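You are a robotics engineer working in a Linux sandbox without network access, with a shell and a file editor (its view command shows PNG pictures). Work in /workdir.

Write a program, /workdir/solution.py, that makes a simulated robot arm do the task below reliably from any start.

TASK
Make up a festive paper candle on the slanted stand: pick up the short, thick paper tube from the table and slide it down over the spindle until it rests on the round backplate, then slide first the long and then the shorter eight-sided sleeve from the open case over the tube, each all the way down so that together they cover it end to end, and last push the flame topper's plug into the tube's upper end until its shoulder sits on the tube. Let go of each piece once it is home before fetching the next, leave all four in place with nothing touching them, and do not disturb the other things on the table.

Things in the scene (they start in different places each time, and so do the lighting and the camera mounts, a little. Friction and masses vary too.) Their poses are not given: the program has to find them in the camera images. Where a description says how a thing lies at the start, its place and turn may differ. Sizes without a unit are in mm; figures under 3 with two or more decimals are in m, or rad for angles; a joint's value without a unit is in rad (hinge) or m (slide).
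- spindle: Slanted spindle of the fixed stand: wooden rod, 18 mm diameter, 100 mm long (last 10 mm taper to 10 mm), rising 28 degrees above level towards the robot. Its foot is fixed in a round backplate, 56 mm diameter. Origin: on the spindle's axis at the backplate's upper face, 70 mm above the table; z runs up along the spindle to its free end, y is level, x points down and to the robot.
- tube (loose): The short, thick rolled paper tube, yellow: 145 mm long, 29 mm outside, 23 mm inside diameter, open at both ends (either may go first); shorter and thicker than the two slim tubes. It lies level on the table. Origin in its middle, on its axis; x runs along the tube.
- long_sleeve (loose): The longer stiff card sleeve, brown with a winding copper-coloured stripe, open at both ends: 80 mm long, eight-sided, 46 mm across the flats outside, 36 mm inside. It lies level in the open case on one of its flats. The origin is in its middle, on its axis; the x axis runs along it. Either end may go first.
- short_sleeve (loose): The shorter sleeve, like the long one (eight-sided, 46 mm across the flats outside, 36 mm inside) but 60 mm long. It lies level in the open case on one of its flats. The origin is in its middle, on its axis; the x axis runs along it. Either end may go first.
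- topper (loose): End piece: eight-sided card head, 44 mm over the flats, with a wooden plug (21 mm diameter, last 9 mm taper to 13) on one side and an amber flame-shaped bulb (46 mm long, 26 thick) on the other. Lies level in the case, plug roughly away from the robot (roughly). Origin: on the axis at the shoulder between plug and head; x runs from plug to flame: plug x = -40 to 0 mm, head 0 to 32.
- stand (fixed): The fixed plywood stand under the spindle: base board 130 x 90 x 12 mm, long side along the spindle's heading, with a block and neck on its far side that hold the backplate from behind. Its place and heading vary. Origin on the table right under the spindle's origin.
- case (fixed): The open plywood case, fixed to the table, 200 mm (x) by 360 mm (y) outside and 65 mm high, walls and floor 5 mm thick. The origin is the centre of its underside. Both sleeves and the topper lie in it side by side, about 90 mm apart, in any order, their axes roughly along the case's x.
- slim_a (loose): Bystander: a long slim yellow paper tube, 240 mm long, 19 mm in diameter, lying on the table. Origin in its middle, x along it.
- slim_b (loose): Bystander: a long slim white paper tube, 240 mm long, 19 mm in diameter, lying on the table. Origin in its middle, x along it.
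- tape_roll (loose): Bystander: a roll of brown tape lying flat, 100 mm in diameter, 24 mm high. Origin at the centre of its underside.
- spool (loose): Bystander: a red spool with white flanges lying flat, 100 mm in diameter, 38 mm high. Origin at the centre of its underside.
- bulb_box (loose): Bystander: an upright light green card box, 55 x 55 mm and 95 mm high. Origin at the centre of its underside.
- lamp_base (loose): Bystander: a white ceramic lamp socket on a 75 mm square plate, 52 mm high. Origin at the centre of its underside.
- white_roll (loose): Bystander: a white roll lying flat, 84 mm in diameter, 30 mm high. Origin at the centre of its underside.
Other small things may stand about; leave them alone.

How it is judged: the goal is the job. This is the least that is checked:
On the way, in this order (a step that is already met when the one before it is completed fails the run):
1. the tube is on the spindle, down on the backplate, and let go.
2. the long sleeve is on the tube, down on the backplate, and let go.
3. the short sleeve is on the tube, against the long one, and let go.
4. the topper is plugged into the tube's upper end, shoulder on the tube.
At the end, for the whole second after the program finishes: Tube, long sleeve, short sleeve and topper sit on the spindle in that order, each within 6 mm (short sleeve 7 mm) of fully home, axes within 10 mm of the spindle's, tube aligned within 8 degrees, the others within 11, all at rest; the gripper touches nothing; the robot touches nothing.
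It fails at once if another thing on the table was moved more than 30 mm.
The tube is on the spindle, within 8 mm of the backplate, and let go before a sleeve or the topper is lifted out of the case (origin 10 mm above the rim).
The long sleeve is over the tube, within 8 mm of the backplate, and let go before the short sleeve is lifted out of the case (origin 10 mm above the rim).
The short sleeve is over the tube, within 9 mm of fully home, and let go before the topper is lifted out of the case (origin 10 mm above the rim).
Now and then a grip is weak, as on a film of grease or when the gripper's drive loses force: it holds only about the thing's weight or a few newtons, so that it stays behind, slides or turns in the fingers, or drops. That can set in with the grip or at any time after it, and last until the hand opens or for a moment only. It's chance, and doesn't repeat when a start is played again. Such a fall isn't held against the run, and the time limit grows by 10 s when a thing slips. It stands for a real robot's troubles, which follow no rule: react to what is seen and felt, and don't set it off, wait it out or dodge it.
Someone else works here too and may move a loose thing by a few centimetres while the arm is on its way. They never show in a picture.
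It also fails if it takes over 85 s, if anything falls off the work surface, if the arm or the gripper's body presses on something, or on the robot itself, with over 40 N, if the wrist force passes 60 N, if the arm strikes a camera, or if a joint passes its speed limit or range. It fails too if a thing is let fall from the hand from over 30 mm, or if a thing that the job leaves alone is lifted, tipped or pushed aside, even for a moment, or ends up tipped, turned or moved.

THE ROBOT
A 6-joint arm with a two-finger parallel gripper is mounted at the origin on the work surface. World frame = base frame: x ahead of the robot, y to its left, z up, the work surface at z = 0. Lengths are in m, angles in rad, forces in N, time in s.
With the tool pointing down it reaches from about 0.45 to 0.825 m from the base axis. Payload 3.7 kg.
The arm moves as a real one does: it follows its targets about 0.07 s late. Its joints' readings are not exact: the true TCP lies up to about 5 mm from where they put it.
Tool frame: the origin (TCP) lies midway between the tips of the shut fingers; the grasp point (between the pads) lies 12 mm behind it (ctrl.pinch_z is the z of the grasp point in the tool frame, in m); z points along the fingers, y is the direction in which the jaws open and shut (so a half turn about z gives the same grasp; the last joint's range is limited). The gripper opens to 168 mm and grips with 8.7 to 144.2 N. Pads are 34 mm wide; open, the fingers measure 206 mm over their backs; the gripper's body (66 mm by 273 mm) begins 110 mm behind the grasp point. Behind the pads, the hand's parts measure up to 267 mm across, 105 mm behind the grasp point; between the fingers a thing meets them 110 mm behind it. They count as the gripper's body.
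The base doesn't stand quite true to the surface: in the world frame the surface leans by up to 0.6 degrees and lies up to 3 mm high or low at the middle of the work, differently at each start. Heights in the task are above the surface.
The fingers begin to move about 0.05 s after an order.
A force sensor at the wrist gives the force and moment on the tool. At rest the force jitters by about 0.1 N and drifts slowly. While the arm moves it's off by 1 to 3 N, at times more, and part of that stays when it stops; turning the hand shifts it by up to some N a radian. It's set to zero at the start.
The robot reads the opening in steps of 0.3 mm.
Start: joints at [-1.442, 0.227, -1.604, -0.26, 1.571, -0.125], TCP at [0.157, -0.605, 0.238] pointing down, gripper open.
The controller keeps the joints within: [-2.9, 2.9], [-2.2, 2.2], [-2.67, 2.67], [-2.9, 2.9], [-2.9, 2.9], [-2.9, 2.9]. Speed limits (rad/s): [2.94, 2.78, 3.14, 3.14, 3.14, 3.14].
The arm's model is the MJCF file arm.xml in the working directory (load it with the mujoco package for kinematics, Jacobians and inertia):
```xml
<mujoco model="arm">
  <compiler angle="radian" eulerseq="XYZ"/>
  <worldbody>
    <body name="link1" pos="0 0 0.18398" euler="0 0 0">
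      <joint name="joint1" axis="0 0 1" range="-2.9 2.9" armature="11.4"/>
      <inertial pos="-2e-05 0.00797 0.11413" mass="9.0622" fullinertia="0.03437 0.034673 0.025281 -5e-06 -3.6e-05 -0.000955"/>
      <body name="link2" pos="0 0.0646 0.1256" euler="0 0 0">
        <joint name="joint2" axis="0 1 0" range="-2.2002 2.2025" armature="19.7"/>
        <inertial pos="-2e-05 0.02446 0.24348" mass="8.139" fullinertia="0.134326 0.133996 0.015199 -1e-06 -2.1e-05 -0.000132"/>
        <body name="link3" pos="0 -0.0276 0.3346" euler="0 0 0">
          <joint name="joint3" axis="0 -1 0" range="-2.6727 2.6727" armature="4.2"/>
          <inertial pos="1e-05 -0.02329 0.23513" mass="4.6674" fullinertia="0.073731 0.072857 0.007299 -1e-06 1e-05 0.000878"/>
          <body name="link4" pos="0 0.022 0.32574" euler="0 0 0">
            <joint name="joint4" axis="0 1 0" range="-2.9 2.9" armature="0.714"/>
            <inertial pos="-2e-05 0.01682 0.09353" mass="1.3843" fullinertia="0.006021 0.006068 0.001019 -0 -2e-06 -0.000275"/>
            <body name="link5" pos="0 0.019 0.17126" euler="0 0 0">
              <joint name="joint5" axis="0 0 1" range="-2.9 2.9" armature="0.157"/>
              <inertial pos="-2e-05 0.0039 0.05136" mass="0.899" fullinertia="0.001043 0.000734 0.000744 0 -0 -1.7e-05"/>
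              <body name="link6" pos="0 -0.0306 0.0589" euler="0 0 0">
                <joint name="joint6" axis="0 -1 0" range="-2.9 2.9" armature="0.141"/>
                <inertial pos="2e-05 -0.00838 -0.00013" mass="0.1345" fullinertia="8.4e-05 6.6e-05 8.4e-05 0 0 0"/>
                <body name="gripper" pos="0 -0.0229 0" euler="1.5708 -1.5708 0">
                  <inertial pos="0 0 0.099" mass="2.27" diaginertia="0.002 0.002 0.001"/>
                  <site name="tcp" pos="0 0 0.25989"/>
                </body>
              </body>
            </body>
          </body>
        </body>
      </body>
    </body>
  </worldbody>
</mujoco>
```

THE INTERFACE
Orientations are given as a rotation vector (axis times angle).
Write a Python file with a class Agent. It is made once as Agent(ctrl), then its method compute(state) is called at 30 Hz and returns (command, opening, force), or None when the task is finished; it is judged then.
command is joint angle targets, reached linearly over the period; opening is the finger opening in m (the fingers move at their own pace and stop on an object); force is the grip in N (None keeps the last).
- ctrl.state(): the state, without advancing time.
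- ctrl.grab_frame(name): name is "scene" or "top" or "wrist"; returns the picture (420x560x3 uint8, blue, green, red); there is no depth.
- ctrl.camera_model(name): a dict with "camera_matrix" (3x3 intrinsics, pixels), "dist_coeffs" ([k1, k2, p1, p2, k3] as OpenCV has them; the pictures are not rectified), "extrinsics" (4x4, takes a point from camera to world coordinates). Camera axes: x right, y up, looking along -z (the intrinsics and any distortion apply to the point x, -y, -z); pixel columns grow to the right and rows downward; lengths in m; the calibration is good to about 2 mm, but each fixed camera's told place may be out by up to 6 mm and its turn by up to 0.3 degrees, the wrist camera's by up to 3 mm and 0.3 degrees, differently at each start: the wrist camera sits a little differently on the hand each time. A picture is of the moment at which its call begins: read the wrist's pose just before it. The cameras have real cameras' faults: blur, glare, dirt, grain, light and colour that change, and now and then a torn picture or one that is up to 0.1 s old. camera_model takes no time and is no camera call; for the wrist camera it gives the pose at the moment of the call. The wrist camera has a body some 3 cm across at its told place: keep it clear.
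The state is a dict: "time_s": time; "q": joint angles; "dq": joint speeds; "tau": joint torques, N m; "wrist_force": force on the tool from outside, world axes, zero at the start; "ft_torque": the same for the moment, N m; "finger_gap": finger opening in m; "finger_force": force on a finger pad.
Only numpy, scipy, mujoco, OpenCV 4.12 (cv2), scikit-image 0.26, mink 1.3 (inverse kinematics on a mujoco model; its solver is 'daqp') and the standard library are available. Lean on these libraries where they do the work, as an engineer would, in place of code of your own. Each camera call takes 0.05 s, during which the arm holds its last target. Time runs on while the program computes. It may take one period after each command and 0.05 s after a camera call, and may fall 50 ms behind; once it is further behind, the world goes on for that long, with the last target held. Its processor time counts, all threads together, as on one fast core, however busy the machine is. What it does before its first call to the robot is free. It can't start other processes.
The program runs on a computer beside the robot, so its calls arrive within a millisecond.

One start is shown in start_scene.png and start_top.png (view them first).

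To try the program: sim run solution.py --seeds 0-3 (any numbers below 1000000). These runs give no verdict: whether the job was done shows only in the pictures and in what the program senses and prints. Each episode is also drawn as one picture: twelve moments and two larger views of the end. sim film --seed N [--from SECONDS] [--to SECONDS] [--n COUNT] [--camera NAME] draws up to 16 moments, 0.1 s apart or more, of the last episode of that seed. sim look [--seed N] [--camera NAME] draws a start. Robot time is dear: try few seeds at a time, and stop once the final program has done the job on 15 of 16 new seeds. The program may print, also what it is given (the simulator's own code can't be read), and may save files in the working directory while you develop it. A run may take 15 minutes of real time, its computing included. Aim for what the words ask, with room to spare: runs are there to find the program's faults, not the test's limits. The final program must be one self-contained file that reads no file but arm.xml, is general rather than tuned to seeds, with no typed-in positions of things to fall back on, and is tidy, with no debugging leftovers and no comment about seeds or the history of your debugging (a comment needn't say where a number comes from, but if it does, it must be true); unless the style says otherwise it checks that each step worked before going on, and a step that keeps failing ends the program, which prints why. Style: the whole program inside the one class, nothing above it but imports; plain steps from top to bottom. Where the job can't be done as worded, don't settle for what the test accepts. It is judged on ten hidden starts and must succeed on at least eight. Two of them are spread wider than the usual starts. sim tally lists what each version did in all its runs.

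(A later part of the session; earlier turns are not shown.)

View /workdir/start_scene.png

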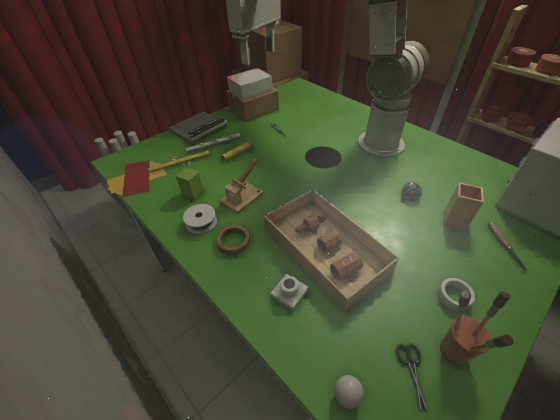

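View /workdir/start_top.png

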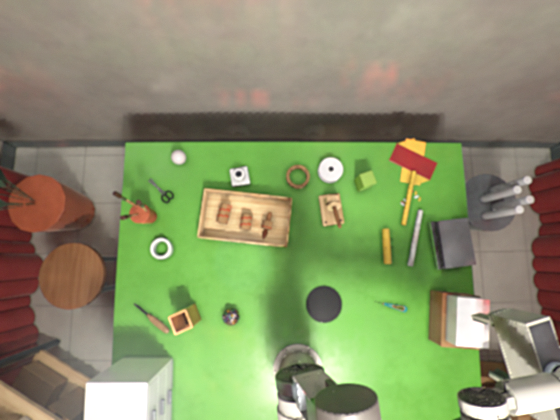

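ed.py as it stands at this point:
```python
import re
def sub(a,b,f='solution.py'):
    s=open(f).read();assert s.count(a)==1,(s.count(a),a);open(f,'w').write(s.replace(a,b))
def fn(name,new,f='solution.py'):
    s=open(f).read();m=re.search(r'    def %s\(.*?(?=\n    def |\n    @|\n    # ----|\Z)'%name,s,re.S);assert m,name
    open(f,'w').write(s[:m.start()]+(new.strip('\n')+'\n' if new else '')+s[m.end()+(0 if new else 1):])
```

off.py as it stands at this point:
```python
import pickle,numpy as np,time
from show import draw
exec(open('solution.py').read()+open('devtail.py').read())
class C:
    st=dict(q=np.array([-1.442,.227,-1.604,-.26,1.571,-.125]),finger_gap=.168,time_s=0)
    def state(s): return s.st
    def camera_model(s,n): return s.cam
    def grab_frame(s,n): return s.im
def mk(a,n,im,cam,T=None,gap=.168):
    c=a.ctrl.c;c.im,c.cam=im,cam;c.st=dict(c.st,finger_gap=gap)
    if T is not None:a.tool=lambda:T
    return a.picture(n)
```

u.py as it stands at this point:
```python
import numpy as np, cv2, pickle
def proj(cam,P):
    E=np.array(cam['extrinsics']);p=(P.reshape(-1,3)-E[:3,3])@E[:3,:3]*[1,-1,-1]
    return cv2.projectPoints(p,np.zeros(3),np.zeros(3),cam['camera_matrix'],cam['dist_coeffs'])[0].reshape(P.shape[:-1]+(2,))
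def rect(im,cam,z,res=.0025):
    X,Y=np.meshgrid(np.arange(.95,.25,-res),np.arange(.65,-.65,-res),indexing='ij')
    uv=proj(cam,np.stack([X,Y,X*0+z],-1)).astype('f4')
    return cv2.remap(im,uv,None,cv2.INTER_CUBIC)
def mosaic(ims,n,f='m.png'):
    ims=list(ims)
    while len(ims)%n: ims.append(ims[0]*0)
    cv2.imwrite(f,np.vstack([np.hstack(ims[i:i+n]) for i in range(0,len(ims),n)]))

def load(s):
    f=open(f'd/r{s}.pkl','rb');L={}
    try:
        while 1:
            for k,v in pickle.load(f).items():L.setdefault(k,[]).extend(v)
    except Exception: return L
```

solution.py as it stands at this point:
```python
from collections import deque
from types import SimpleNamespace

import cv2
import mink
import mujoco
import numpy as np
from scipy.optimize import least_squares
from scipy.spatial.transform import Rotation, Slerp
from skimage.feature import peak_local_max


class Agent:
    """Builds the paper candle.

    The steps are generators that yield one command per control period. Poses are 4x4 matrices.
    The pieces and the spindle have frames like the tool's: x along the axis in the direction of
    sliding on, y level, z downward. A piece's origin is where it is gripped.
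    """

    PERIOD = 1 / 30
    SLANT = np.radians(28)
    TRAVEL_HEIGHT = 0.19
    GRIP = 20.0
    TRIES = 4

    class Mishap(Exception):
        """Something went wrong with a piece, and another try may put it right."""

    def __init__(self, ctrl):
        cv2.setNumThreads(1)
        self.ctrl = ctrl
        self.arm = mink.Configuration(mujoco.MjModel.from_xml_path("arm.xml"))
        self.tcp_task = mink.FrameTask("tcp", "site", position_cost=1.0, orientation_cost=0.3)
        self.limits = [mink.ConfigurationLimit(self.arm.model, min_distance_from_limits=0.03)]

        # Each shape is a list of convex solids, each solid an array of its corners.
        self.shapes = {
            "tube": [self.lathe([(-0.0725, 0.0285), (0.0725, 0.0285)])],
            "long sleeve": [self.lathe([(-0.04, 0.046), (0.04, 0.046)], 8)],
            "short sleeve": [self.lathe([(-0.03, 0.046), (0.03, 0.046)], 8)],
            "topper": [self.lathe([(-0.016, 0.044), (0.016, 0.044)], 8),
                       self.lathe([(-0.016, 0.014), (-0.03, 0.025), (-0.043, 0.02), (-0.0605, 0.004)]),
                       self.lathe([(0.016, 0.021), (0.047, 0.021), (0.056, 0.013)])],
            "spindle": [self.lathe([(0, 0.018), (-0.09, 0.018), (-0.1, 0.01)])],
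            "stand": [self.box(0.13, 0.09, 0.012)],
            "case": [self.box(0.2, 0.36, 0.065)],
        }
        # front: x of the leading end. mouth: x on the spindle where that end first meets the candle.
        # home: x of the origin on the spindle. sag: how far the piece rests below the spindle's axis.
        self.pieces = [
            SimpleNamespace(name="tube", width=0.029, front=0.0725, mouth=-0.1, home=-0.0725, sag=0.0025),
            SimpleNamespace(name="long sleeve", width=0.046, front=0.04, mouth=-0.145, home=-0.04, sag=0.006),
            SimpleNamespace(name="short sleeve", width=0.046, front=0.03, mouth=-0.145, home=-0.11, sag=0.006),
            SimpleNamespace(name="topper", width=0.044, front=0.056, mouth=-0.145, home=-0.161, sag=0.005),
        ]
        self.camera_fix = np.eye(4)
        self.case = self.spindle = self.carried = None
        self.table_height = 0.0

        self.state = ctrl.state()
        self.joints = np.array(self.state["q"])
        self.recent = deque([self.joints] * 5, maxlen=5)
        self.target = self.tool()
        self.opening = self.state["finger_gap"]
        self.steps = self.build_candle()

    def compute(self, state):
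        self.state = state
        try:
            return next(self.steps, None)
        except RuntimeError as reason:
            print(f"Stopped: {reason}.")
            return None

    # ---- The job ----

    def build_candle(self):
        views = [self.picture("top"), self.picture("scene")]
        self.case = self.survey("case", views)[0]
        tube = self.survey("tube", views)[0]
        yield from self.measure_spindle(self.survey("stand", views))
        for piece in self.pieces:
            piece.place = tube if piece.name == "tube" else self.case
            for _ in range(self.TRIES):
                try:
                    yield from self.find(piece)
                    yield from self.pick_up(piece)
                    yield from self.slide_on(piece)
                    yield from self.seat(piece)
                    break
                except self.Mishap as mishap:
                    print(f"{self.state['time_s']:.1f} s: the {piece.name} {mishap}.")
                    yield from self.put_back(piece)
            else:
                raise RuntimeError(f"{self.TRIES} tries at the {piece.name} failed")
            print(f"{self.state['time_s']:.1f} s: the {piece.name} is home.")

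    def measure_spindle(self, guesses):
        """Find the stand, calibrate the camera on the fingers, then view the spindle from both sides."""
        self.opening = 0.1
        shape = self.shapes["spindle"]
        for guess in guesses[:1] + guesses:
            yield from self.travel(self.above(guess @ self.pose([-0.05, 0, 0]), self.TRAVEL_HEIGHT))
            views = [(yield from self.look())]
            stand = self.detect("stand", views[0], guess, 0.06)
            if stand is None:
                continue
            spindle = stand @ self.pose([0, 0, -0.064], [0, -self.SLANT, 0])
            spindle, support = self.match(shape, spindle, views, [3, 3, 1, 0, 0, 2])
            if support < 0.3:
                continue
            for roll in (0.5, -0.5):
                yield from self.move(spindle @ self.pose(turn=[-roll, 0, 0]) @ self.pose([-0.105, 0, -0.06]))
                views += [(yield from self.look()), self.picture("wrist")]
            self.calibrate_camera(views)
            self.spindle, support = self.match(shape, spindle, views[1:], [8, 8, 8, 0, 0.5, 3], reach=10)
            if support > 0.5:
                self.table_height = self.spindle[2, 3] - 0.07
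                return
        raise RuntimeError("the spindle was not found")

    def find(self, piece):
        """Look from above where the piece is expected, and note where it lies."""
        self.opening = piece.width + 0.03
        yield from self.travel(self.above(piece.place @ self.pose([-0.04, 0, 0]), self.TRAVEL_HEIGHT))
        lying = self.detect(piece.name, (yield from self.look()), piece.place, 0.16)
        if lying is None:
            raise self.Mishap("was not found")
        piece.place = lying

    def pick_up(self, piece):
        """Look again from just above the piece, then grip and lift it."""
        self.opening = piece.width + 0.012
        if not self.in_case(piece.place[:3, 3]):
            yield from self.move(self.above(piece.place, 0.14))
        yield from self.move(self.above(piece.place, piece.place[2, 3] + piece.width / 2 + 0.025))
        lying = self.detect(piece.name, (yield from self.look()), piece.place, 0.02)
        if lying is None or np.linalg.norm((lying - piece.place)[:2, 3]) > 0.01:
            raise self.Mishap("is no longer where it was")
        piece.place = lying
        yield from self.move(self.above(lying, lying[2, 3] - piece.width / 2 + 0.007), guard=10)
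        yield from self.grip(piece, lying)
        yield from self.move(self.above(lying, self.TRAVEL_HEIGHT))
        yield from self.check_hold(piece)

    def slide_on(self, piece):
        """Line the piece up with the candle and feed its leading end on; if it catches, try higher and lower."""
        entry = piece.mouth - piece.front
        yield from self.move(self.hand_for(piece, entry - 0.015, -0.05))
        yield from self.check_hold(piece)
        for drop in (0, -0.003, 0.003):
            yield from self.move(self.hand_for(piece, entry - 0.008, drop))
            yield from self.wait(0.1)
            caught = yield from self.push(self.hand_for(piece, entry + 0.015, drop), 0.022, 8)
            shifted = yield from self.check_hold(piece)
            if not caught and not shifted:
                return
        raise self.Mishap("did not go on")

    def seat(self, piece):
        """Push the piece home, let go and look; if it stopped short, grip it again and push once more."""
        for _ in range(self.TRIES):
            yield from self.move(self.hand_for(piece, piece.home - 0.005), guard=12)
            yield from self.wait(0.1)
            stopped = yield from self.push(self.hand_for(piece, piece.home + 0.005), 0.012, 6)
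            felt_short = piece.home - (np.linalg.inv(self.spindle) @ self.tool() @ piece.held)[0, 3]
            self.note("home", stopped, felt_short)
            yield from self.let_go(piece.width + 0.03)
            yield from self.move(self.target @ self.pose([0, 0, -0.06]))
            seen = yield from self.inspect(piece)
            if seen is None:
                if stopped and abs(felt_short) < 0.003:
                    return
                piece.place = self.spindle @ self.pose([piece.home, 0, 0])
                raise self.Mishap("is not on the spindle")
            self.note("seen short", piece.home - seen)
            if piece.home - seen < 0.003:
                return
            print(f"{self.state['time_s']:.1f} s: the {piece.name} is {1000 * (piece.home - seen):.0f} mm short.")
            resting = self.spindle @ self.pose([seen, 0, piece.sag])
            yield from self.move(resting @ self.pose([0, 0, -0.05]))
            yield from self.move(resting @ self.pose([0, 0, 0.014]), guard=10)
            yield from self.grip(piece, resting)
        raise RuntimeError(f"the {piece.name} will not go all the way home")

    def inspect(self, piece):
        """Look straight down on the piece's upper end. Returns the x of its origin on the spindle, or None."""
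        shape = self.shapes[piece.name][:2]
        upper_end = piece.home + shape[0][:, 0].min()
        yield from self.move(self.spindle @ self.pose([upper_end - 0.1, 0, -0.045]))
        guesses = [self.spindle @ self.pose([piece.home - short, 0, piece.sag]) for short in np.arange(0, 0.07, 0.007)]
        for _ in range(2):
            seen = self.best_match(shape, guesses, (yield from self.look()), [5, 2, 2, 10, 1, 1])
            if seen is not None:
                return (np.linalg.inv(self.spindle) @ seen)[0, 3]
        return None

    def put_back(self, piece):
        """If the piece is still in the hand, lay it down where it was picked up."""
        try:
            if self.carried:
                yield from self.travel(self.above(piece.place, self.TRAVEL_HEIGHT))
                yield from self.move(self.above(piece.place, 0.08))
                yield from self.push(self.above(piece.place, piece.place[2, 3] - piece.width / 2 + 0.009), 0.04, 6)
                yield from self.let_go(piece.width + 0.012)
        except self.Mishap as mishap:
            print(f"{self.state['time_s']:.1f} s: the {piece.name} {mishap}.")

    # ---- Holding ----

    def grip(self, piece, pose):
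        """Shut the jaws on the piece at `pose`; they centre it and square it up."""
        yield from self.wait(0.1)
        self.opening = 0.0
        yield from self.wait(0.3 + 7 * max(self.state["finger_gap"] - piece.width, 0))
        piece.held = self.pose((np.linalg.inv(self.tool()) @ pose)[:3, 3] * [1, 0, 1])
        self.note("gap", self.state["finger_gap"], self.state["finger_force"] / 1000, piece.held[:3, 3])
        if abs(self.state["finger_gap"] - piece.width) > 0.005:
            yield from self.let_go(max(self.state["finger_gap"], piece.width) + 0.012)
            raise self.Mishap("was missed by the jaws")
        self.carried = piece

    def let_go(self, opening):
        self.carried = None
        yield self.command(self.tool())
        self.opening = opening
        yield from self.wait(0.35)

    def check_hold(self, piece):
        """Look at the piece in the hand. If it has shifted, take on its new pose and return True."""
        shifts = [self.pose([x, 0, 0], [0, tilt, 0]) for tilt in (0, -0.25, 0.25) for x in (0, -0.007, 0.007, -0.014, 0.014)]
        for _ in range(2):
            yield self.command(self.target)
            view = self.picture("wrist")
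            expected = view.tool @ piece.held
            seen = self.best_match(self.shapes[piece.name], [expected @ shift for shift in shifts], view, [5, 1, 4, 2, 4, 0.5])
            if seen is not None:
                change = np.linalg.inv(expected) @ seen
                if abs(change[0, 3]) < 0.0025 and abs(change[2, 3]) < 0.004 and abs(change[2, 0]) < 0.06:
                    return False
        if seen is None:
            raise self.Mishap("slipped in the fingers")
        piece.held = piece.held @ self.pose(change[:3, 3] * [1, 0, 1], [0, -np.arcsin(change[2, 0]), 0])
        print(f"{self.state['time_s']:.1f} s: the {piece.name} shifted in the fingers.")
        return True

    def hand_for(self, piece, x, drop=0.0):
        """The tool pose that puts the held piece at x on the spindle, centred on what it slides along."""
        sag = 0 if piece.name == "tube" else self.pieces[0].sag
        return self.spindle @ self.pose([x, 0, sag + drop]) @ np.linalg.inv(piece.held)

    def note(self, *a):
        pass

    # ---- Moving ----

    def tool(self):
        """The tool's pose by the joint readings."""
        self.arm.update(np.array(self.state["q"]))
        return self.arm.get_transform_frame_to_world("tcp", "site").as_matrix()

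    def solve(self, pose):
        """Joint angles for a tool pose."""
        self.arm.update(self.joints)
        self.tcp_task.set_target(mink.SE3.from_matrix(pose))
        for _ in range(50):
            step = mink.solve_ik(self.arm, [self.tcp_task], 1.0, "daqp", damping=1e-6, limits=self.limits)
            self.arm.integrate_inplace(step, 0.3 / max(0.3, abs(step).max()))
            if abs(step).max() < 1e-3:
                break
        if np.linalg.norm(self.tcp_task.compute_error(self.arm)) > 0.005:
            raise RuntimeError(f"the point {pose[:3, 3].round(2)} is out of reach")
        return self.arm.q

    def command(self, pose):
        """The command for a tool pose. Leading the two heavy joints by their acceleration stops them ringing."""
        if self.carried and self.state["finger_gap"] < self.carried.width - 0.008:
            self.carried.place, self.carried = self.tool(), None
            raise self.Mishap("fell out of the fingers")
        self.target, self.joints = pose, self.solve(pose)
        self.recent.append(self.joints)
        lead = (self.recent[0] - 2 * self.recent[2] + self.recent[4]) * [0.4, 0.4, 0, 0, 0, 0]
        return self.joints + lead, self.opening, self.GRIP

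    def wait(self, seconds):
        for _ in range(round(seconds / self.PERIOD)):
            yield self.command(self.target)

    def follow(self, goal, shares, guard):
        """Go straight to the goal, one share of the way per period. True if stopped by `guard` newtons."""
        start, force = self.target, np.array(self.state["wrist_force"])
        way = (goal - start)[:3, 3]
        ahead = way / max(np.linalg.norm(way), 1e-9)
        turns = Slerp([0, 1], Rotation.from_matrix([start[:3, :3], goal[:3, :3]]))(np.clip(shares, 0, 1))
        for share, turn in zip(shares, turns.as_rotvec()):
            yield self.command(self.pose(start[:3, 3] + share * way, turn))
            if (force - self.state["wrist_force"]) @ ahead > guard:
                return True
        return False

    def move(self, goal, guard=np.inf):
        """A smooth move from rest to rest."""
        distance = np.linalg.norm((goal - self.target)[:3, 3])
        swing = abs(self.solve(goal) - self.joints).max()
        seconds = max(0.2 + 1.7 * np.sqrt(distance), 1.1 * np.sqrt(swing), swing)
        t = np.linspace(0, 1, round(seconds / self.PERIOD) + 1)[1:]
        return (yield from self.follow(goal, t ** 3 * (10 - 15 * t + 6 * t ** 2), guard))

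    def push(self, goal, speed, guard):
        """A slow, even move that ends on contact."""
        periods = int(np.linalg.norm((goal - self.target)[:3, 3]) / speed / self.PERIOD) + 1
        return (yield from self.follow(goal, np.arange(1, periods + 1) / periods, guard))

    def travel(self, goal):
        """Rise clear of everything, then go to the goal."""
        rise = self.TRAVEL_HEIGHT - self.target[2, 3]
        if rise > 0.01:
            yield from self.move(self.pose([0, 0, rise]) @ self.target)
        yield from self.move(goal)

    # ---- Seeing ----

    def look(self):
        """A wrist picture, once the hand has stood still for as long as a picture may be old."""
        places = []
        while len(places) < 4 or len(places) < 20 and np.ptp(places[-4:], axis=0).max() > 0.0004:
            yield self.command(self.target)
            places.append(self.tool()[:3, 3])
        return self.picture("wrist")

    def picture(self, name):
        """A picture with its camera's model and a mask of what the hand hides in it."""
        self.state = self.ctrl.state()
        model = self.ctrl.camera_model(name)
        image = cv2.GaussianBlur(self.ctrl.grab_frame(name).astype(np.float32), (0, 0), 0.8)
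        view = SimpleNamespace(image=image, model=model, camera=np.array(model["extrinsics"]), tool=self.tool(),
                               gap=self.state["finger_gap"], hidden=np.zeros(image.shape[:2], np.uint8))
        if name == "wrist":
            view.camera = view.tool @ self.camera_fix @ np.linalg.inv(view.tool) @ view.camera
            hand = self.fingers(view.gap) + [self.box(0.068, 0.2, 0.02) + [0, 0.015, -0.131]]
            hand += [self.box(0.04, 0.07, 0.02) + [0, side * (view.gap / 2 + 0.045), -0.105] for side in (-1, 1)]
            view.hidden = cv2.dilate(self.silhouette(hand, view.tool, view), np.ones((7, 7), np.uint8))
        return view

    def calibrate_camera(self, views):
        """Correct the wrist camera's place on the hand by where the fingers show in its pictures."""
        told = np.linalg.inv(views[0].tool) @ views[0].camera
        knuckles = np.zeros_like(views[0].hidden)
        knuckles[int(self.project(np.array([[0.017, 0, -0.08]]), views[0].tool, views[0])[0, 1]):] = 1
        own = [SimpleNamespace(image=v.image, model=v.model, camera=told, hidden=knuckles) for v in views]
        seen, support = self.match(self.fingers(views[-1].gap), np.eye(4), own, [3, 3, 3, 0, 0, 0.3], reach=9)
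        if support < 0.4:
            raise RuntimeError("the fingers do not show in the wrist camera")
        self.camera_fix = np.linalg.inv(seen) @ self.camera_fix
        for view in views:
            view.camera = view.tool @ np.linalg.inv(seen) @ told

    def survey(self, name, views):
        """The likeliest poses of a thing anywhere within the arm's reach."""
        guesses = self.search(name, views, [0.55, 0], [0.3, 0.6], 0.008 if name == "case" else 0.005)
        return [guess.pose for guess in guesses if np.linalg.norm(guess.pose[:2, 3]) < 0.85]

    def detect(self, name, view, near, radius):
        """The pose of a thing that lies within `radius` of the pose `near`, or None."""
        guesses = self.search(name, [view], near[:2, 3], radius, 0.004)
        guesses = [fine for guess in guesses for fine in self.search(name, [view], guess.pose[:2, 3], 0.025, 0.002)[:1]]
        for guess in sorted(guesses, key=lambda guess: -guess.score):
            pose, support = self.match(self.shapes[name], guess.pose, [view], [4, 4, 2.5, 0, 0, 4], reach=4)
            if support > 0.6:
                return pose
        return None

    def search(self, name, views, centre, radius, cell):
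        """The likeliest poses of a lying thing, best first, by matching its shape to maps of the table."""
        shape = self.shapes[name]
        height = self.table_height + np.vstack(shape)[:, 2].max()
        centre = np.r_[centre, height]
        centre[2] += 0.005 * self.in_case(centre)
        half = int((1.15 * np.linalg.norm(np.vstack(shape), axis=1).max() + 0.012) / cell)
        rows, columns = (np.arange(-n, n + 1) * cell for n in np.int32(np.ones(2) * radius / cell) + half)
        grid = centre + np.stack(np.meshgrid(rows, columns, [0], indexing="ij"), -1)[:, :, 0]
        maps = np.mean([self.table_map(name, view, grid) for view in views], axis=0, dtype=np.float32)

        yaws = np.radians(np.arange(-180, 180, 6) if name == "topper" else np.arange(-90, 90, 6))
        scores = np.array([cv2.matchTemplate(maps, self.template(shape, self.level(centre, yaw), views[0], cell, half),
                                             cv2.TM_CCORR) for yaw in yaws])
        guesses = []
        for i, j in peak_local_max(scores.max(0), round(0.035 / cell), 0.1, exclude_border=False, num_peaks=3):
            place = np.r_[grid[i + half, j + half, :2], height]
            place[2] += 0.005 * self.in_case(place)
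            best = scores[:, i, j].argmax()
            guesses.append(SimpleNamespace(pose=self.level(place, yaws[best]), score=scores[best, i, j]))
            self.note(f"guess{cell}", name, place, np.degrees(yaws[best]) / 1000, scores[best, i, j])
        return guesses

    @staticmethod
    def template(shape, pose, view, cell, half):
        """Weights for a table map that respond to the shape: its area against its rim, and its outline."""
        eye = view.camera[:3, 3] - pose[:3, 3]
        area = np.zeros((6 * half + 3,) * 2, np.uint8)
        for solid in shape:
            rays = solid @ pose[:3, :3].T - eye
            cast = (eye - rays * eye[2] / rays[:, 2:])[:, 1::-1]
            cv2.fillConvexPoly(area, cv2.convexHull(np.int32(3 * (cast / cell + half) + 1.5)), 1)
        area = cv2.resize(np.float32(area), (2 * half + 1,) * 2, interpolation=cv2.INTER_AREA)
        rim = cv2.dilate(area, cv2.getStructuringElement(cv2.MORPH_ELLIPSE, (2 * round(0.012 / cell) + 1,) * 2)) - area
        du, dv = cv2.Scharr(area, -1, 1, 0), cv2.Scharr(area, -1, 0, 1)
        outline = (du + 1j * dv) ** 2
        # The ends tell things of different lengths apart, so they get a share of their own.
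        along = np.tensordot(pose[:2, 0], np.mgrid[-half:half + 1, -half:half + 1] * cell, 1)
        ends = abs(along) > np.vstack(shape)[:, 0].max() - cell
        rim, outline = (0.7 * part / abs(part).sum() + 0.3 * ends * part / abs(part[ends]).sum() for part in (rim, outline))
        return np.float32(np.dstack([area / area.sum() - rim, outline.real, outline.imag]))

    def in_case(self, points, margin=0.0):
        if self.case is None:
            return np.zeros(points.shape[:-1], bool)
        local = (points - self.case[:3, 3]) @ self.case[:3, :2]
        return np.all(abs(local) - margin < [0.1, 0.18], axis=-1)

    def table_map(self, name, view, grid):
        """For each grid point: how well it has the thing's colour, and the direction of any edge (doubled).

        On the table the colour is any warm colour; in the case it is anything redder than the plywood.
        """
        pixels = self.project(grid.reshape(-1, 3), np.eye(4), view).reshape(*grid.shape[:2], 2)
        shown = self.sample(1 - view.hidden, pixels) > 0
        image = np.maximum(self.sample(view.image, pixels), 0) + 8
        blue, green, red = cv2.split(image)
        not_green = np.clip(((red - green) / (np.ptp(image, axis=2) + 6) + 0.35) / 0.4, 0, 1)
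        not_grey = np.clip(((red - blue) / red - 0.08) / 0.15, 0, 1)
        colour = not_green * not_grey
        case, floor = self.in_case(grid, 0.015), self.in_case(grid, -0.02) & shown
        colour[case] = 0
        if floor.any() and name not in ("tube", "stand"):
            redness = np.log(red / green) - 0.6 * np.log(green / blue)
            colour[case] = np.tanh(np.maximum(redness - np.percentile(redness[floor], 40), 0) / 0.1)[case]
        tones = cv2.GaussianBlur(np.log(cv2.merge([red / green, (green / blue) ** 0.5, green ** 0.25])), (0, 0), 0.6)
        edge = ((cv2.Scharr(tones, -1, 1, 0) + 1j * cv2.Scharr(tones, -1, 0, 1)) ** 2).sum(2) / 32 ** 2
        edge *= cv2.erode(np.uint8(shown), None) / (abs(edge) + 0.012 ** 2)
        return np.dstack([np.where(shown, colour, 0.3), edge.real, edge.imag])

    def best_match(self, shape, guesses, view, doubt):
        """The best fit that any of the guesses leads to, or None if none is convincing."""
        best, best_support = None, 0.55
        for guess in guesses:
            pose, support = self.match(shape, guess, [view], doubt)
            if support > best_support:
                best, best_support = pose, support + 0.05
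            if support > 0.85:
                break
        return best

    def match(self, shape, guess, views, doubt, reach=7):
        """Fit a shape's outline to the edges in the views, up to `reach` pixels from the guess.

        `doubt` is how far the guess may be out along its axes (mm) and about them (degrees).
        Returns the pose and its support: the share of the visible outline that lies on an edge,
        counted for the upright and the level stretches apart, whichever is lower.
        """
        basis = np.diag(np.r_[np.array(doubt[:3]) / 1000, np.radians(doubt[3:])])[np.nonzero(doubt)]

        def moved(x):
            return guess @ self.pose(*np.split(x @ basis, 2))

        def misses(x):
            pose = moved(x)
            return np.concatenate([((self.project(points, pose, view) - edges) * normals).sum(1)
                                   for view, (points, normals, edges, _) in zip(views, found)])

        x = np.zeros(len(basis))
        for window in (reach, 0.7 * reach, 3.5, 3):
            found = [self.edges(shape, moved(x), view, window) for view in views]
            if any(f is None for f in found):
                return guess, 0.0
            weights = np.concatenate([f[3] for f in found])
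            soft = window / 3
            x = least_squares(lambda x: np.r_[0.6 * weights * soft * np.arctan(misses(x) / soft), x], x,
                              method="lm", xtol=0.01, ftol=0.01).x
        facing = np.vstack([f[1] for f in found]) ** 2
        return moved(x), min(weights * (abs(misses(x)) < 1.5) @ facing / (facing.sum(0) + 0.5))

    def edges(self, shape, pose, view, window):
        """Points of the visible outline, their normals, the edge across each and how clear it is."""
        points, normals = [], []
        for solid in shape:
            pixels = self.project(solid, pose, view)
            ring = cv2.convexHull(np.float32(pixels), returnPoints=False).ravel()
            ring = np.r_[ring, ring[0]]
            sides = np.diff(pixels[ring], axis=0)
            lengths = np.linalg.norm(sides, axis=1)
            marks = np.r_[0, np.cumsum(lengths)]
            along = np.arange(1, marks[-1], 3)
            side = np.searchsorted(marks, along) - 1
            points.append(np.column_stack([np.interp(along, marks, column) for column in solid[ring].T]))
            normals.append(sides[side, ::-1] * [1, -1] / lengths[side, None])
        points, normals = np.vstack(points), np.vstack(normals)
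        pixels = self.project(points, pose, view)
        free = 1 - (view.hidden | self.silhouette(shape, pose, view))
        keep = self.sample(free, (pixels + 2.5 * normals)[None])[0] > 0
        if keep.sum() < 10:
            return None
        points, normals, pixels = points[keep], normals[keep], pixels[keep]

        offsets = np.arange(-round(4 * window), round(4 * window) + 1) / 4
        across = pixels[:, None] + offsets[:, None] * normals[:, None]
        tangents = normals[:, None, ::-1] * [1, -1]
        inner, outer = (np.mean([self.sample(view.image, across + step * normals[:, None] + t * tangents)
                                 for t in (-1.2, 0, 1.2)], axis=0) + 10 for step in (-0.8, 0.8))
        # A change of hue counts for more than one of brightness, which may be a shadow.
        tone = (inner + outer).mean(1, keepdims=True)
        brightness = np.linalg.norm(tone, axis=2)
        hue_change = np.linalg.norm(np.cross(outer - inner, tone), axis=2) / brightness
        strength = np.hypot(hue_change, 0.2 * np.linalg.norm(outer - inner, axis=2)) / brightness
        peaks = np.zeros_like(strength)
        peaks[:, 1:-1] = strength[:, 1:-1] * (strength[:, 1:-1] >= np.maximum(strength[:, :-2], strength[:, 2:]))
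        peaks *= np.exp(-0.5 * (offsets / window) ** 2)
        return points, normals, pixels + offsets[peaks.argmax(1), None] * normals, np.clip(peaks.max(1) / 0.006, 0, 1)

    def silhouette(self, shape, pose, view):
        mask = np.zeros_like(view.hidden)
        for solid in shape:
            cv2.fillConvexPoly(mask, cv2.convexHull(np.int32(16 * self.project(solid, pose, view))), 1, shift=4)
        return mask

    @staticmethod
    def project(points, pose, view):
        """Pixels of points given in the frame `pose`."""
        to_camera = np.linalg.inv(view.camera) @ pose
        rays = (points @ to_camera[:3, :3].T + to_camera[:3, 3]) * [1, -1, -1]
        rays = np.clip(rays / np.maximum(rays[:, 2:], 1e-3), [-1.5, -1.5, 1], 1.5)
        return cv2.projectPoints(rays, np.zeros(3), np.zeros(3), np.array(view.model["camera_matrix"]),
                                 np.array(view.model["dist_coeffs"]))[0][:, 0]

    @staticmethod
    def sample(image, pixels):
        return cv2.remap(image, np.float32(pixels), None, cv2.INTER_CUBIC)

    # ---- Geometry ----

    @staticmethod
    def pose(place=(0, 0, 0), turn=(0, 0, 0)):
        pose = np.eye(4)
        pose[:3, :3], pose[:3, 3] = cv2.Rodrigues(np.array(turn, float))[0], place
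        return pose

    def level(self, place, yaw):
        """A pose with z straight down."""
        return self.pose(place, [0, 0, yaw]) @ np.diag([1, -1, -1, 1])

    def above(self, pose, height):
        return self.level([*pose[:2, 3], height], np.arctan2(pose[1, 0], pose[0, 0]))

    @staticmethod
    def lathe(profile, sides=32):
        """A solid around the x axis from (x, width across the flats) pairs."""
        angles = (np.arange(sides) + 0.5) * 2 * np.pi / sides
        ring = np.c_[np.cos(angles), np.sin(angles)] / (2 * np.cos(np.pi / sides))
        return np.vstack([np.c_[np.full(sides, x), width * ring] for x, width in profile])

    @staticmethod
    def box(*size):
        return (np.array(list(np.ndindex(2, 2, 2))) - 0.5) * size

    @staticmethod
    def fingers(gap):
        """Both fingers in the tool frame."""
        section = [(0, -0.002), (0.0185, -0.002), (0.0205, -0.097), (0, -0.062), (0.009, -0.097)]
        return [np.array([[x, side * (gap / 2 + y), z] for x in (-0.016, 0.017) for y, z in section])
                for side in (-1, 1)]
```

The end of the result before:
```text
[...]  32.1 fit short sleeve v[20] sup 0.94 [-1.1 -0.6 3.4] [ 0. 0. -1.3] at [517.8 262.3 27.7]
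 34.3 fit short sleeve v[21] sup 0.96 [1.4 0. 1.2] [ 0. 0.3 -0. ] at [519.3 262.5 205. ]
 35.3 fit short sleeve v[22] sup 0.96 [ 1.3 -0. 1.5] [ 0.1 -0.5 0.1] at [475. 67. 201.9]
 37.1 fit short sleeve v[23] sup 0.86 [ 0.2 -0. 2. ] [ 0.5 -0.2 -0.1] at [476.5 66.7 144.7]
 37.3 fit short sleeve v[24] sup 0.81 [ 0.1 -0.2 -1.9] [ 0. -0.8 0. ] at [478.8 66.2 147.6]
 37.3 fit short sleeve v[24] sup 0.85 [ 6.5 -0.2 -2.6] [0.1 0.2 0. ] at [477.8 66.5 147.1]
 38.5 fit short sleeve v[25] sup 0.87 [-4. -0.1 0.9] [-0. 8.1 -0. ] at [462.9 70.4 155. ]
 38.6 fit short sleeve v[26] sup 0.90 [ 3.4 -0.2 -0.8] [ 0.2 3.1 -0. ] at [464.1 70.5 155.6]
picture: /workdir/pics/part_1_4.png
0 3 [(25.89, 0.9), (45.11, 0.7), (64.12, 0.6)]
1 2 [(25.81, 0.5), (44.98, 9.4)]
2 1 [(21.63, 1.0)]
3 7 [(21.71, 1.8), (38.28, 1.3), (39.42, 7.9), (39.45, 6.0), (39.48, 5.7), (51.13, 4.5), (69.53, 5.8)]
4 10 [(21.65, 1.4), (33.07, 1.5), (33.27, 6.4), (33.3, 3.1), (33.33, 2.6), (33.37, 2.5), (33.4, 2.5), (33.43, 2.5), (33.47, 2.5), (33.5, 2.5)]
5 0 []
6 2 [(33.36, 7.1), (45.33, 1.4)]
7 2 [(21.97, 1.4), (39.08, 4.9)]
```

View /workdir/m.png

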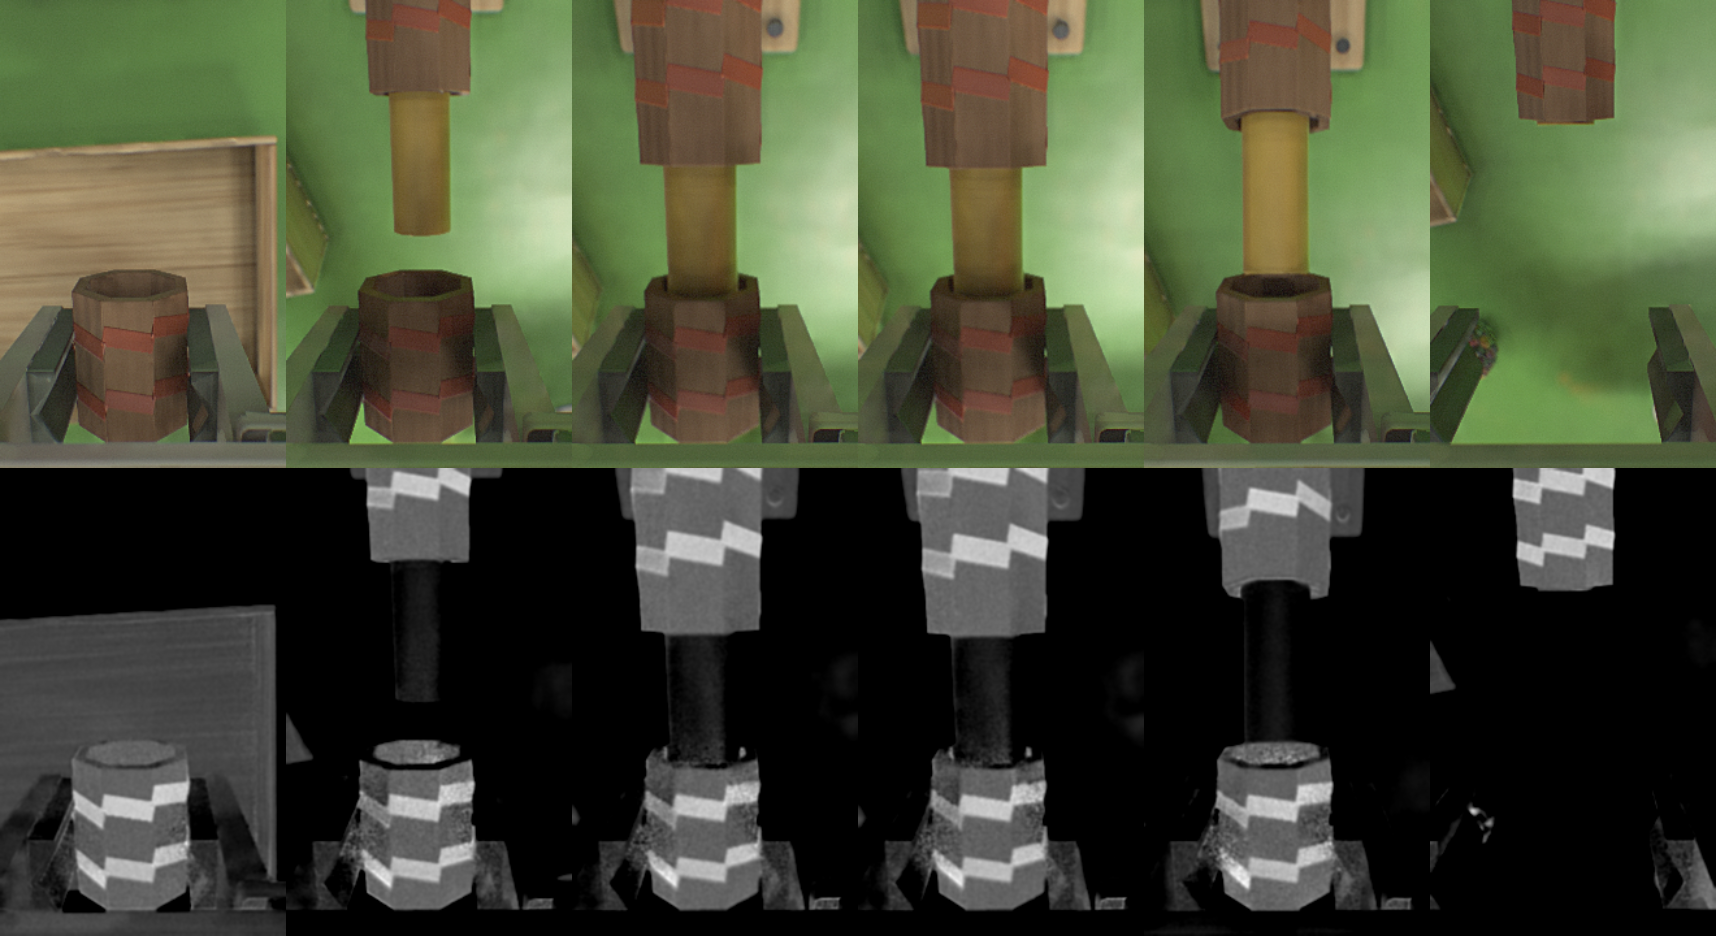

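```bash
cd /workdir; python - <<'E'
from ed import *
sub('''            piece.place = tube if piece.name == "tube" else self.case
''','''            piece.place, piece.first_place = tube if piece.name == "tube" else self.case, None
''')
sub('''                    yield from self.find(piece)
                    yield from self.pick_up(piece)
''','''                    overview = yield from self.find(piece)
                    yield from self.pick_up(piece, overview)
''')
fn('find','''
    def find(self, piece):
        """Look for the piece from above and note where it lies. Returns the picture it was found in."""
        self.opening = piece.width + 0.02
        lookouts = [(piece.place, self.TRAVEL_HEIGHT, 0.16)] * 2 + [(piece.place, 0.36, 0.3)]
        for last_round in (False, True):
            for place, height, radius in lookouts:
                yield from self.travel(self.lookout(place, height))
                view = yield from self.look()
                if self.in_case(place[:3, 3]):
                    case, support = self.match(self.shapes["case"], self.case, [view], [8, 8, 3, 0, 0, 4], reach=14)
                    self.case = case if support > 0.5 else self.case
                lying = self.detect(piece.name, view, place, radius)
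                if lying is not None:
                    piece.place = lying
                    piece.first_place = lying if piece.first_place is None else piece.first_place
                    return view
            if not last_round:
                yield from self.travel(self.level(self.parked[:3, 3], -1.0))
                places = self.survey(piece.name, [self.picture("top"), self.picture("scene")])
                lookouts = [(place, self.TRAVEL_HEIGHT, 0.1) for place in places]
        raise RuntimeError(f"the {piece.name} was not found")
''')
fn('pick_up','''
    def pick_up(self, piece, overview):
        """Look again from just above the piece, since someone may have moved it; then grip and lift it."""
        grasp, span = self.choose_grasp(piece)
        self.opening = span + 0.012
        if not self.in_case(piece.place[:3, 3], -0.06):
            yield from self.move(self.raised(piece.place @ grasp, self.TRAVEL_HEIGHT))
        yield from self.move(self.raised(piece.place @ grasp, piece.place[2, 3] + piece.width / 2 + 0.028))
        view = yield from self.look()
        now = self.search(piece.name, [view], piece.place[:2, 3], 0.04, 0.002)
        if not now or np.any(abs((np.linalg.inv(piece.place) @ now[0].pose)[:2, 3]) > [0.008, 0.005]):
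            raise self.Mishap("is no longer where it was")
        piece.place, _ = self.match(self.shapes[piece.name], piece.place, [overview, view], [3, 3, 2, 0, 0, 2], reach=5)
        if (yield from self.move(piece.place @ grasp, guard=12, haste=0.8)):
            yield self.command(self.tool())
            raise self.Mishap("has something in the way of the fingers")
        yield from self.grip(piece, piece.place, grasp, span)
        yield from self.move(self.raised(self.target, self.TRAVEL_HEIGHT))
        yield from self.check_hold(piece)
        if span != piece.width or self.solve(self.hand_for(piece, piece.home + 0.01)) is None:
            raise self.Mishap("needs a better grip")
''')
fn('slide_on','''
    def slide_on(self, piece):
        """Line the piece up with the candle and feed its leading end on; if it catches, try higher and lower."""
        entry = piece.mouth - piece.front
        yield from self.move(self.hand_for(piece, entry - 0.015, -0.05))
        yield from self.check_hold(piece)
        for drop in (0, -0.0035, 0.0035):
            yield from self.move(self.hand_for(piece, entry - 0.008, drop))
            yield from self.wait(0.1)
            caught = yield from self.push(self.hand_for(piece, entry + 0.014, drop), 0.022, 8)
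            slipped = yield from self.slipped(piece)
            if not caught and not slipped:
                return
            yield from self.move(self.hand_for(piece, entry - (0.035 if slipped else 0.008), drop))
            if slipped:
                raise self.Mishap("slipped in the fingers")
        raise self.Mishap("did not go on")
''')
fn('seat','''
    def seat(self, piece):
        """Push the piece home, let go and look; if it stopped short, grip it again and push once more."""
        for allowance in (0.003, 0.004, 0.005):
            yield from self.move(self.hand_for(piece, piece.home - 0.005, 0.001), guard=15)
            yield from self.wait(0.1)
            stopped = yield from self.push(self.hand_for(piece, piece.home + 0.007, 0.002), 0.012, 7)
            felt = (np.linalg.inv(self.spindle) @ self.tool() @ piece.held)[0, 3]
            self.note("home", stopped, piece.home - felt)
            yield from self.let_go(piece.width + 0.03)
            seen = yield from self.inspect(piece)
            if seen is None:
                if stopped and abs(piece.home - felt) < allowance:
                    return
                piece.place = self.spindle @ self.pose([piece.mouth, 0, 0])
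                raise self.Mishap("is not on the spindle")
            self.note("seen short", piece.home - seen)
            if piece.home - seen < allowance:
                return
            self.report(piece, f"is {1000 * (piece.home - seen):.0f} mm short of home")
            if allowance < 0.005:
                resting, grasp = self.spindle @ self.pose([seen, 0, piece.sag]), self.pose([0, 0, 0.014])
                yield from self.move(resting @ grasp, guard=12)
                yield from self.grip(piece, resting, grasp, piece.width)
        raise RuntimeError(f"the {piece.name} will not go all the way home")
''')
fn('inspect','''
    def inspect(self, piece):
        """Back away and look straight down on the piece's upper end. Returns its x on the spindle, or None."""
        shape = self.shapes[piece.name][:2]
        upper_end = piece.home + shape[0][:, 0].min()
        yield from self.move(self.spindle @ self.pose([upper_end - 0.095, 0, -0.045]))
        tube = self.pieces[0]
        for _ in range(2):
            view = yield from self.look()
            if piece is not tube:
                view.hidden |= self.silhouette(self.shapes["tube"], self.spindle @ self.pose([tube.home, 0, 0]), view)
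            best, best_support = None, 0.6
            for x in piece.home - np.arange(0, 0.11, 0.007):
                pose, support = self.match(shape, self.spindle @ self.pose([x, 0, piece.sag]), [view], [5, 2, 2, 10, 1, 1])
                if support > best_support:
                    best, best_support = (np.linalg.inv(self.spindle) @ pose)[0, 3], support + 0.1
                if best_support > 0.9:
                    break
            if best is not None:
                return best
        return None
''')
fn('put_back','''
    def put_back(self, piece):
        """If the piece is still in the hand, lay it down where it was first found."""
        if not self.carried:
            return
        goal = self.pose([0, 0, 0.002]) @ piece.first_place @ np.linalg.inv(piece.held)
        try:
            yield from self.travel(self.raised(goal, self.TRAVEL_HEIGHT))
            yield from self.move(self.raised(goal, goal[2, 3] + 0.04), guard=15)
            # Held lightly, a piece that hangs askew turns level as it meets the floor.
            self.force = self.LIGHT_GRIP
            yield from self.push(goal, 0.05, 20)
            yield from self.let_go(piece.span + 0.012)
        except self.Mishap as mishap:
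            self.report(piece, mishap)

    def report(self, piece, news):
        print(f"{self.state['time_s']:.1f} s: the {piece.name} {news}.")
''')
sub('''                    print(f"{self.state['time_s']:.1f} s: the {piece.name} {mishap}.")''','''                    self.report(piece, mishap)''')
sub('''print(f"{self.state['time_s']:.1f} s: the {piece.name} is home.")''','''self.report(piece, "is home")''')
fn('grip','''
    def choose_grasp(self, piece):
        """The first grasp within reach that clears the case and the candle: the tool in the piece's frame, and its span."""
        depth = piece.width / 2 - 0.007
        grasps = [(self.pose([0, 0, depth - 0.017 * abs(np.sin(tilt))], [0, tilt, 0]), piece.width)
                  for tilt in (0, 0.25, -0.25, 0.5, -0.5)]
        for grasp, _ in grasps:
            grasp[0, 3] = grasp[2, 3] * grasp[0, 2] / grasp[2, 2]
        if "sleeve" in piece.name:
            grasps += [(self.pose([0, 0, depth], [0, 0, turn]), 2 * piece.front) for turn in (np.pi / 2, -np.pi / 2)]

        corners = self.box(0.195, 0.355, 0)[[0, 2, 6, 4, 0]] - [0, 0, 0.0325]
        rim = np.vstack([np.linspace(a, b, 60) for a, b in zip(corners, corners[1:])])
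        candle = np.vstack([np.linspace([piece.mouth, y, -0.012], [0, y, -0.012], 20) for y in (-0.012, 0, 0.012)])
        block = np.mgrid[0:0.05:6j, -0.028:0.028:7j, -0.028:0:1j].reshape(3, -1).T
        tops = np.vstack([self.placed(rim, self.case), self.placed(np.vstack([candle, block]), self.spindle)])
        obstacles = np.vstack([tops * [1, 1, share] for share in np.linspace(0.2, 1, 5)])
        for grasp, span in grasps:
            hand = piece.place @ grasp
            x, y, z = self.placed(obstacles, np.linalg.inv(hand)).T
            fingers = (abs(x) < 0.02) & (abs(y) < span / 2 + 0.028)
            slides = (abs(x) < 0.036) & (abs(y) < span / 2 + 0.06) & (z < -0.115)
            body = (abs(x) < 0.038) & (abs(y) < 0.142) & (z < -0.119)
            if not np.any(fingers | slides | body) and all(
                    self.solve(pose) is not None for pose in (hand, self.raised(hand, self.TRAVEL_HEIGHT))):
                return grasp, span
        raise RuntimeError(f"the {piece.name} lies where the hand cannot get at it")

    def grip(self, piece, pose, grasp, span):
        """Shut the jaws on the piece at `pose`, and keep a picture of how it sits in them."""
        self.force = self.GRIP
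        for _ in range(2):
            yield from self.wait(0.1)
            self.opening = 0.0
            yield from self.wait(0.25 + 7 * max(self.state["finger_gap"] - span, 0))
            if abs(self.state["finger_gap"] - span) < 0.003 and self.state["finger_force"] > self.GRIP / 2:
                break
            yield from self.let_go(span + 0.012)
        else:
            raise self.Mishap("was not gripped properly")
        # The jaws centre the piece and square it up; along them it stays where it was.
        piece.held = np.linalg.inv(grasp)
        piece.held[:3, 3] = (np.linalg.inv(self.tool()) @ pose)[:3, 3] * [1, 0, 1]
        piece.span, piece.gripped_view, self.carried = span, self.picture("wrist"), piece
''')
fn('check_hold','''
    def check_hold(self, piece):
        if (yield from self.slipped(piece)):
            raise self.Mishap("slipped in the fingers")

    def slipped(self, piece):
        """Whether the piece's stripes (for the tube, its leading end) have moved in the picture since the grip."""
        if piece.name == "tube":
            mark, tint = self.box(0.024, 0.016, 0) + [piece.front - 0.006, 0, -0.012], self.yellowness
        else:
            length = np.ptp(self.shapes[piece.name][0][:, 0])
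            mark, tint = self.box(min(length, 0.8 * length + 0.004), 0.028, 0) - [0, 0, 0.021], self.redness
        u, v, width, height = cv2.boundingRect(np.float32(
            self.project(mark, piece.gripped_view.tool @ piece.held, piece.gripped_view)))
        before = tint(piece.gripped_view.image[v:v + height, u:u + width])
        for _ in range(3):
            yield self.command(self.target)
            now = tint(self.picture("wrist").image[v - 15:v + height + 15, u:u + width])
            likeness = cv2.matchTemplate(now, before, cv2.TM_CCOEFF_NORMED)
            self.note(f"slip {piece.name} {likeness.argmax() - 15} {likeness.max():.2f}")
            if abs(likeness.argmax() - 15) <= 3 and likeness.max() > 0.4:
                return False
        return True
''')
fn('best_match','')
sub('''    GRIP = 20.0
''','''    GRIP, LIGHT_GRIP = 20.0, 9.0
''')
sub('''self.opening = self.state["finger_gap"]
''','''self.opening, self.force = self.state["finger_gap"], self.GRIP
''')
sub('self.target = self.tool()\n','self.target = self.parked = self.tool()\n')
sub('self.opening, self.GRIP\n','self.opening, self.force\n')
sub('self.carried.width - 0.008','self.carried.span - 0.008')
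sub('''        if np.linalg.norm(self.tcp_task.compute_error(self.arm)) > 0.005:
            raise RuntimeError(f"the point {pose[:3, 3].round(2)} is out of reach")
        return self.arm.q
''','''        return self.arm.q if np.linalg.norm(self.tcp_task.compute_error(self.arm)) < 0.002 else None

    def joints_for(self, pose):
        joints = self.solve(pose)
        if joints is None:
            raise RuntimeError(f"the point {pose[:3, 3].round(2).tolist()} is out of reach")
        return joints
''')
sub('"""Joint angles for a tool pose."""','"""Joint angles for a tool pose, or None if it is out of reach."""')
sub('pose, self.solve(pose)\n','pose, self.joints_for(pose)\n')
fn('move','''
    def move(self, goal, guard=np.inf, haste=1.0):
        """A smooth move from rest to rest."""
        distance = np.linalg.norm((goal - self.target)[:3, 3])
        swing = abs(self.joints_for(goal) - self.joints).max()
        seconds = max(0.2 + 1.7 * np.sqrt(distance), 1.1 * np.sqrt(swing), swing) / haste
        t = np.linspace(0, 1, round(seconds / self.PERIOD) + 1)[1:]
        return (yield from self.follow(goal, t ** 3 * (10 - 15 * t + 6 * t ** 2), guard))
''')
fn('travel','''
    def travel(self, goal):
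        """Rise clear of everything, then go to the goal."""
        if self.target[2, 3] < self.TRAVEL_HEIGHT - 0.005:
            yield from self.move(self.raised(self.target, self.TRAVEL_HEIGHT))
        yield from self.move(goal)
''')
fn('above','''
    def raised(self, pose, height):
        return self.pose([0, 0, height - pose[2, 3]]) @ pose

    def lookout(self, place, height):
        """A tool pose within reach from which the wrist camera sees the place."""
        spot = place[:2, 3] - [0.04, 0]
        spot *= np.clip(np.linalg.norm(spot), 0.44, 0.72) / np.linalg.norm(spot)
        return self.level([*spot, height], 0.0)

    @staticmethod
    def placed(points, pose):
        return points @ pose[:3, :3].T + pose[:3, 3]
''')
sub('self.above(guess @ self.pose([-0.05, 0, 0]), self.TRAVEL_HEIGHT)','self.lookout(guess, self.TRAVEL_HEIGHT)')
sub('''            redness = np.log(red / green) - 0.6 * np.log(green / blue)
''','''            redness = self.redness(image - 8)
''')
sub('''    @staticmethod
    def sample(''','''    @staticmethod
    def redness(image):
        blue, green, red = cv2.split(np.log(image + 8))
        return red - green - 0.6 * (green - blue)

    @staticmethod
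    def yellowness(image):
        blue, green, red = cv2.split(image)
        return np.minimum(red, green) - blue

    @staticmethod
    def sample(''')
E
cat > t3.py <<'E'
# replay overview pictures: score/support of true and false candidates
from off import *
from u import load
import sys
for s in map(int,sys.argv[1:]):
    L=load(s);a=Agent(C())
    def V(i):
        v=L['views'][i];return mk(a,v['name'],v['raw'],dict(v['model'],extrinsics=v['camera']),v['tool'],v['state']['finger_gap'])
    a.case=a.survey('case',[V(0),V(1)])[0];a.table_height=[f for f in L['fits'] if f[0]=='spindle'][1][3][2,3]-.07
    for nm in('tube','long sleeve','short sleeve','topper'):
        f=[f for f in L['fits'] if f[0]==nm]
        if not f:continue
        v=V(f[0][5][0]);o=[]
        for g in a.search(nm,[v],(f[0][3] if nm=='tube' else a.case)[:2,3],.16,.004):
            for h in a.search(nm,[v],g.pose[:2,3],.025,.002)[:1]:
                p,q=a.match(a.shapes[nm],h.pose,[v],[4,4,2.5,0,0,4],reach=4);r=a.search('short sleeve',[v],g.pose[:2,3],.025,.002) if nm[0]=='l' else []
                o.append('%.2f/%.2f'%(h.score,q)+('(s%.2f)'%r[0].score if r else ''))
        print(s,nm,*o)
E
python t3.py 0 1 2 3 4 5 6 7
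cat > reach.py <<'E'
from off import *
a=Agent(C());q0=a.solve(a.level([.55,0,.19],0))
for x in(.44,.47,.5,.68,.71,.74,.77):
  for y,h in((0,0),(-.15,.35),(.05,-.35),(-.15,-.35)):
    S=a.level([x,y,.07],h)@a.pose(turn=[0,-a.SLANT,0]);P=a.pose;a.joints=q0
    T=dict(r1=S@P(turn=[.5,0,0])@P([-.105,0,-.06]),r2=S@P(turn=[-.5,0,0])@P([-.105,0,-.06]),home=S@P([-.033,0,.02]),tube=S@P([-.066,0,.008]),insp=S@P([-.272,0,-.045]),stage=S@P([-.216,0,-.035]),back=S@P([-.236,0,.018]))
    print(x,y,h,[k for k in T if a.solve(T[k]) is None])
for z in(.01,.19,.36):
  for t in(0,.25,.5,-.25,-.5):
    ok=[r for r in np.arange(.26,.9,.01) if a.solve(a.level([r,0,z],0)@a.pose(turn=[0,t,0])) is not None];print(z,t,round(min(ok),2),round(max(ok),2))
E
python reach.py
```

```text
0 tube 1.81/0.97 1.06/0.74 0.60/0.87
0 long sleeve 1.43/0.99(s1.16) 1.06/0.83(s1.39) 0.94/0.70(s0.86)
0 short sleeve 1.37/0.93 0.88/0.62 0.74/0.73
0 topper 1.37/0.89 0.61/0.50 0.62/0.56
1 tube 1.90/0.98 0.94/0.67 0.76/0.68
1 long sleeve 1.59/0.99(s1.25) 1.12/0.58(s1.45) 0.88/0.59(s0.96)
1 short sleeve 1.42/0.99 0.96/0.56 0.42/0.57
1 topper 1.45/0.79 0.35/0.57 0.45/0.61
2 tube 1.87/0.98 0.96/0.77 0.61/0.34
2 long sleeve 1.30/0.98(s1.03) 1.01/0.84(s1.27) 0.84/0.54(s0.81)
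3 tube 1.86/0.98 1.01/0.58 0.64/0.66
3 long sleeve 1.07/0.87(s0.94) 0.92/0.65(s1.27) 0.77/0.59(s0.65)
3 short sleeve 1.25/0.89 0.67/0.66 0.42/0.74
3 topper 1.15/0.89 0.53/0.57 0.44/0.68
4 tube 1.89/0.98 0.89/0.55 0.32/0.40
4 long sleeve 1.42/0.95(s1.15) 1.08/0.78(s1.53) 0.77/0.59(s0.83)
4 short sleeve 1.53/0.97 0.78/0.67 0.68/0.51
5 tube 1.85/0.97 0.24/0.56 0.24/0.47
6 tube 1.89/0.97 0.83/0.80 0.32/0.71
6 long sleeve 0.78/0.70(s0.75) 0.66/0.82(s0.90) 0.49/0.69(s0.44)
6 short sleeve 0.91/0.90 0.47/0.71 0.59/0.65
6 topper 1.12/0.90 0.47/0.67 0.37/0.62
7 tube 1.90/0.97 1.03/0.76 0.25/0.76
7 long sleeve 0.79/0.69(s0.89) 0.80/0.97(s0.69) 0.61/0.59(s0.67)
7 short sleeve 0.89/0.99 0.66/0.55 0.66/0.54
0.44 0 0 []
0.44 -0.15 0.35 []
0.44 0.05 -0.35 []
0.44 -0.15 -0.35 []
0.47 0 0 []
0.47 -0.15 0.35 []
0.47 0.05 -0.35 []
0.47 -0.15 -0.35 []
0.5 0 0 []
0.5 -0.15 0.35 []
0.5 0.05 -0.35 []
0.5 -0.15 -0.35 []
0.68 0 0 []
0.68 -0.15 0.35 ['r1']
0.68 0.05 -0.35 ['r2']
0.68 -0.15 -0.35 []
0.71 0 0 []
0.71 -0.15 0.35 ['r1']
0.71 0.05 -0.35 ['r2']
0.71 -0.15 -0.35 ['r2']
0.74 0 0 ['r1']
0.74 -0.15 0.35 ['r1']
0.74 0.05 -0.35 ['r2']
0.74 -0.15 -0.35 ['r2', 'home']
0.77 0 0 ['r1', 'r2', 'home', 'tube']
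0.77 -0.15 0.35 ['r1', 'home', 'tube']
0.77 0.05 -0.35 ['r2', 'home', 'tube']
0.77 -0.15 -0.35 ['r1', 'r2', 'home', 'tube']
0.01 0 0.4 0.89
0.01 0.25 0.47 0.89
0.01 0.5 0.46 0.89
0.01 -0.25 0.31 0.8
0.01 -0.5 0.26 0.71
0.19 0 0.26 0.86
0.19 0.25 0.41 0.89
0.19 0.5 0.52 0.89
0.19 -0.25 0.26 0.76
0.19 -0.5 0.26 0.66
0.36 0 0.26 0.78
0.36 0.25 0.26 0.89
0.36 0.5 0.26 0.89
0.36 -0.25 0.26 0.66
0.36 -0.5 0.26 0.55
```

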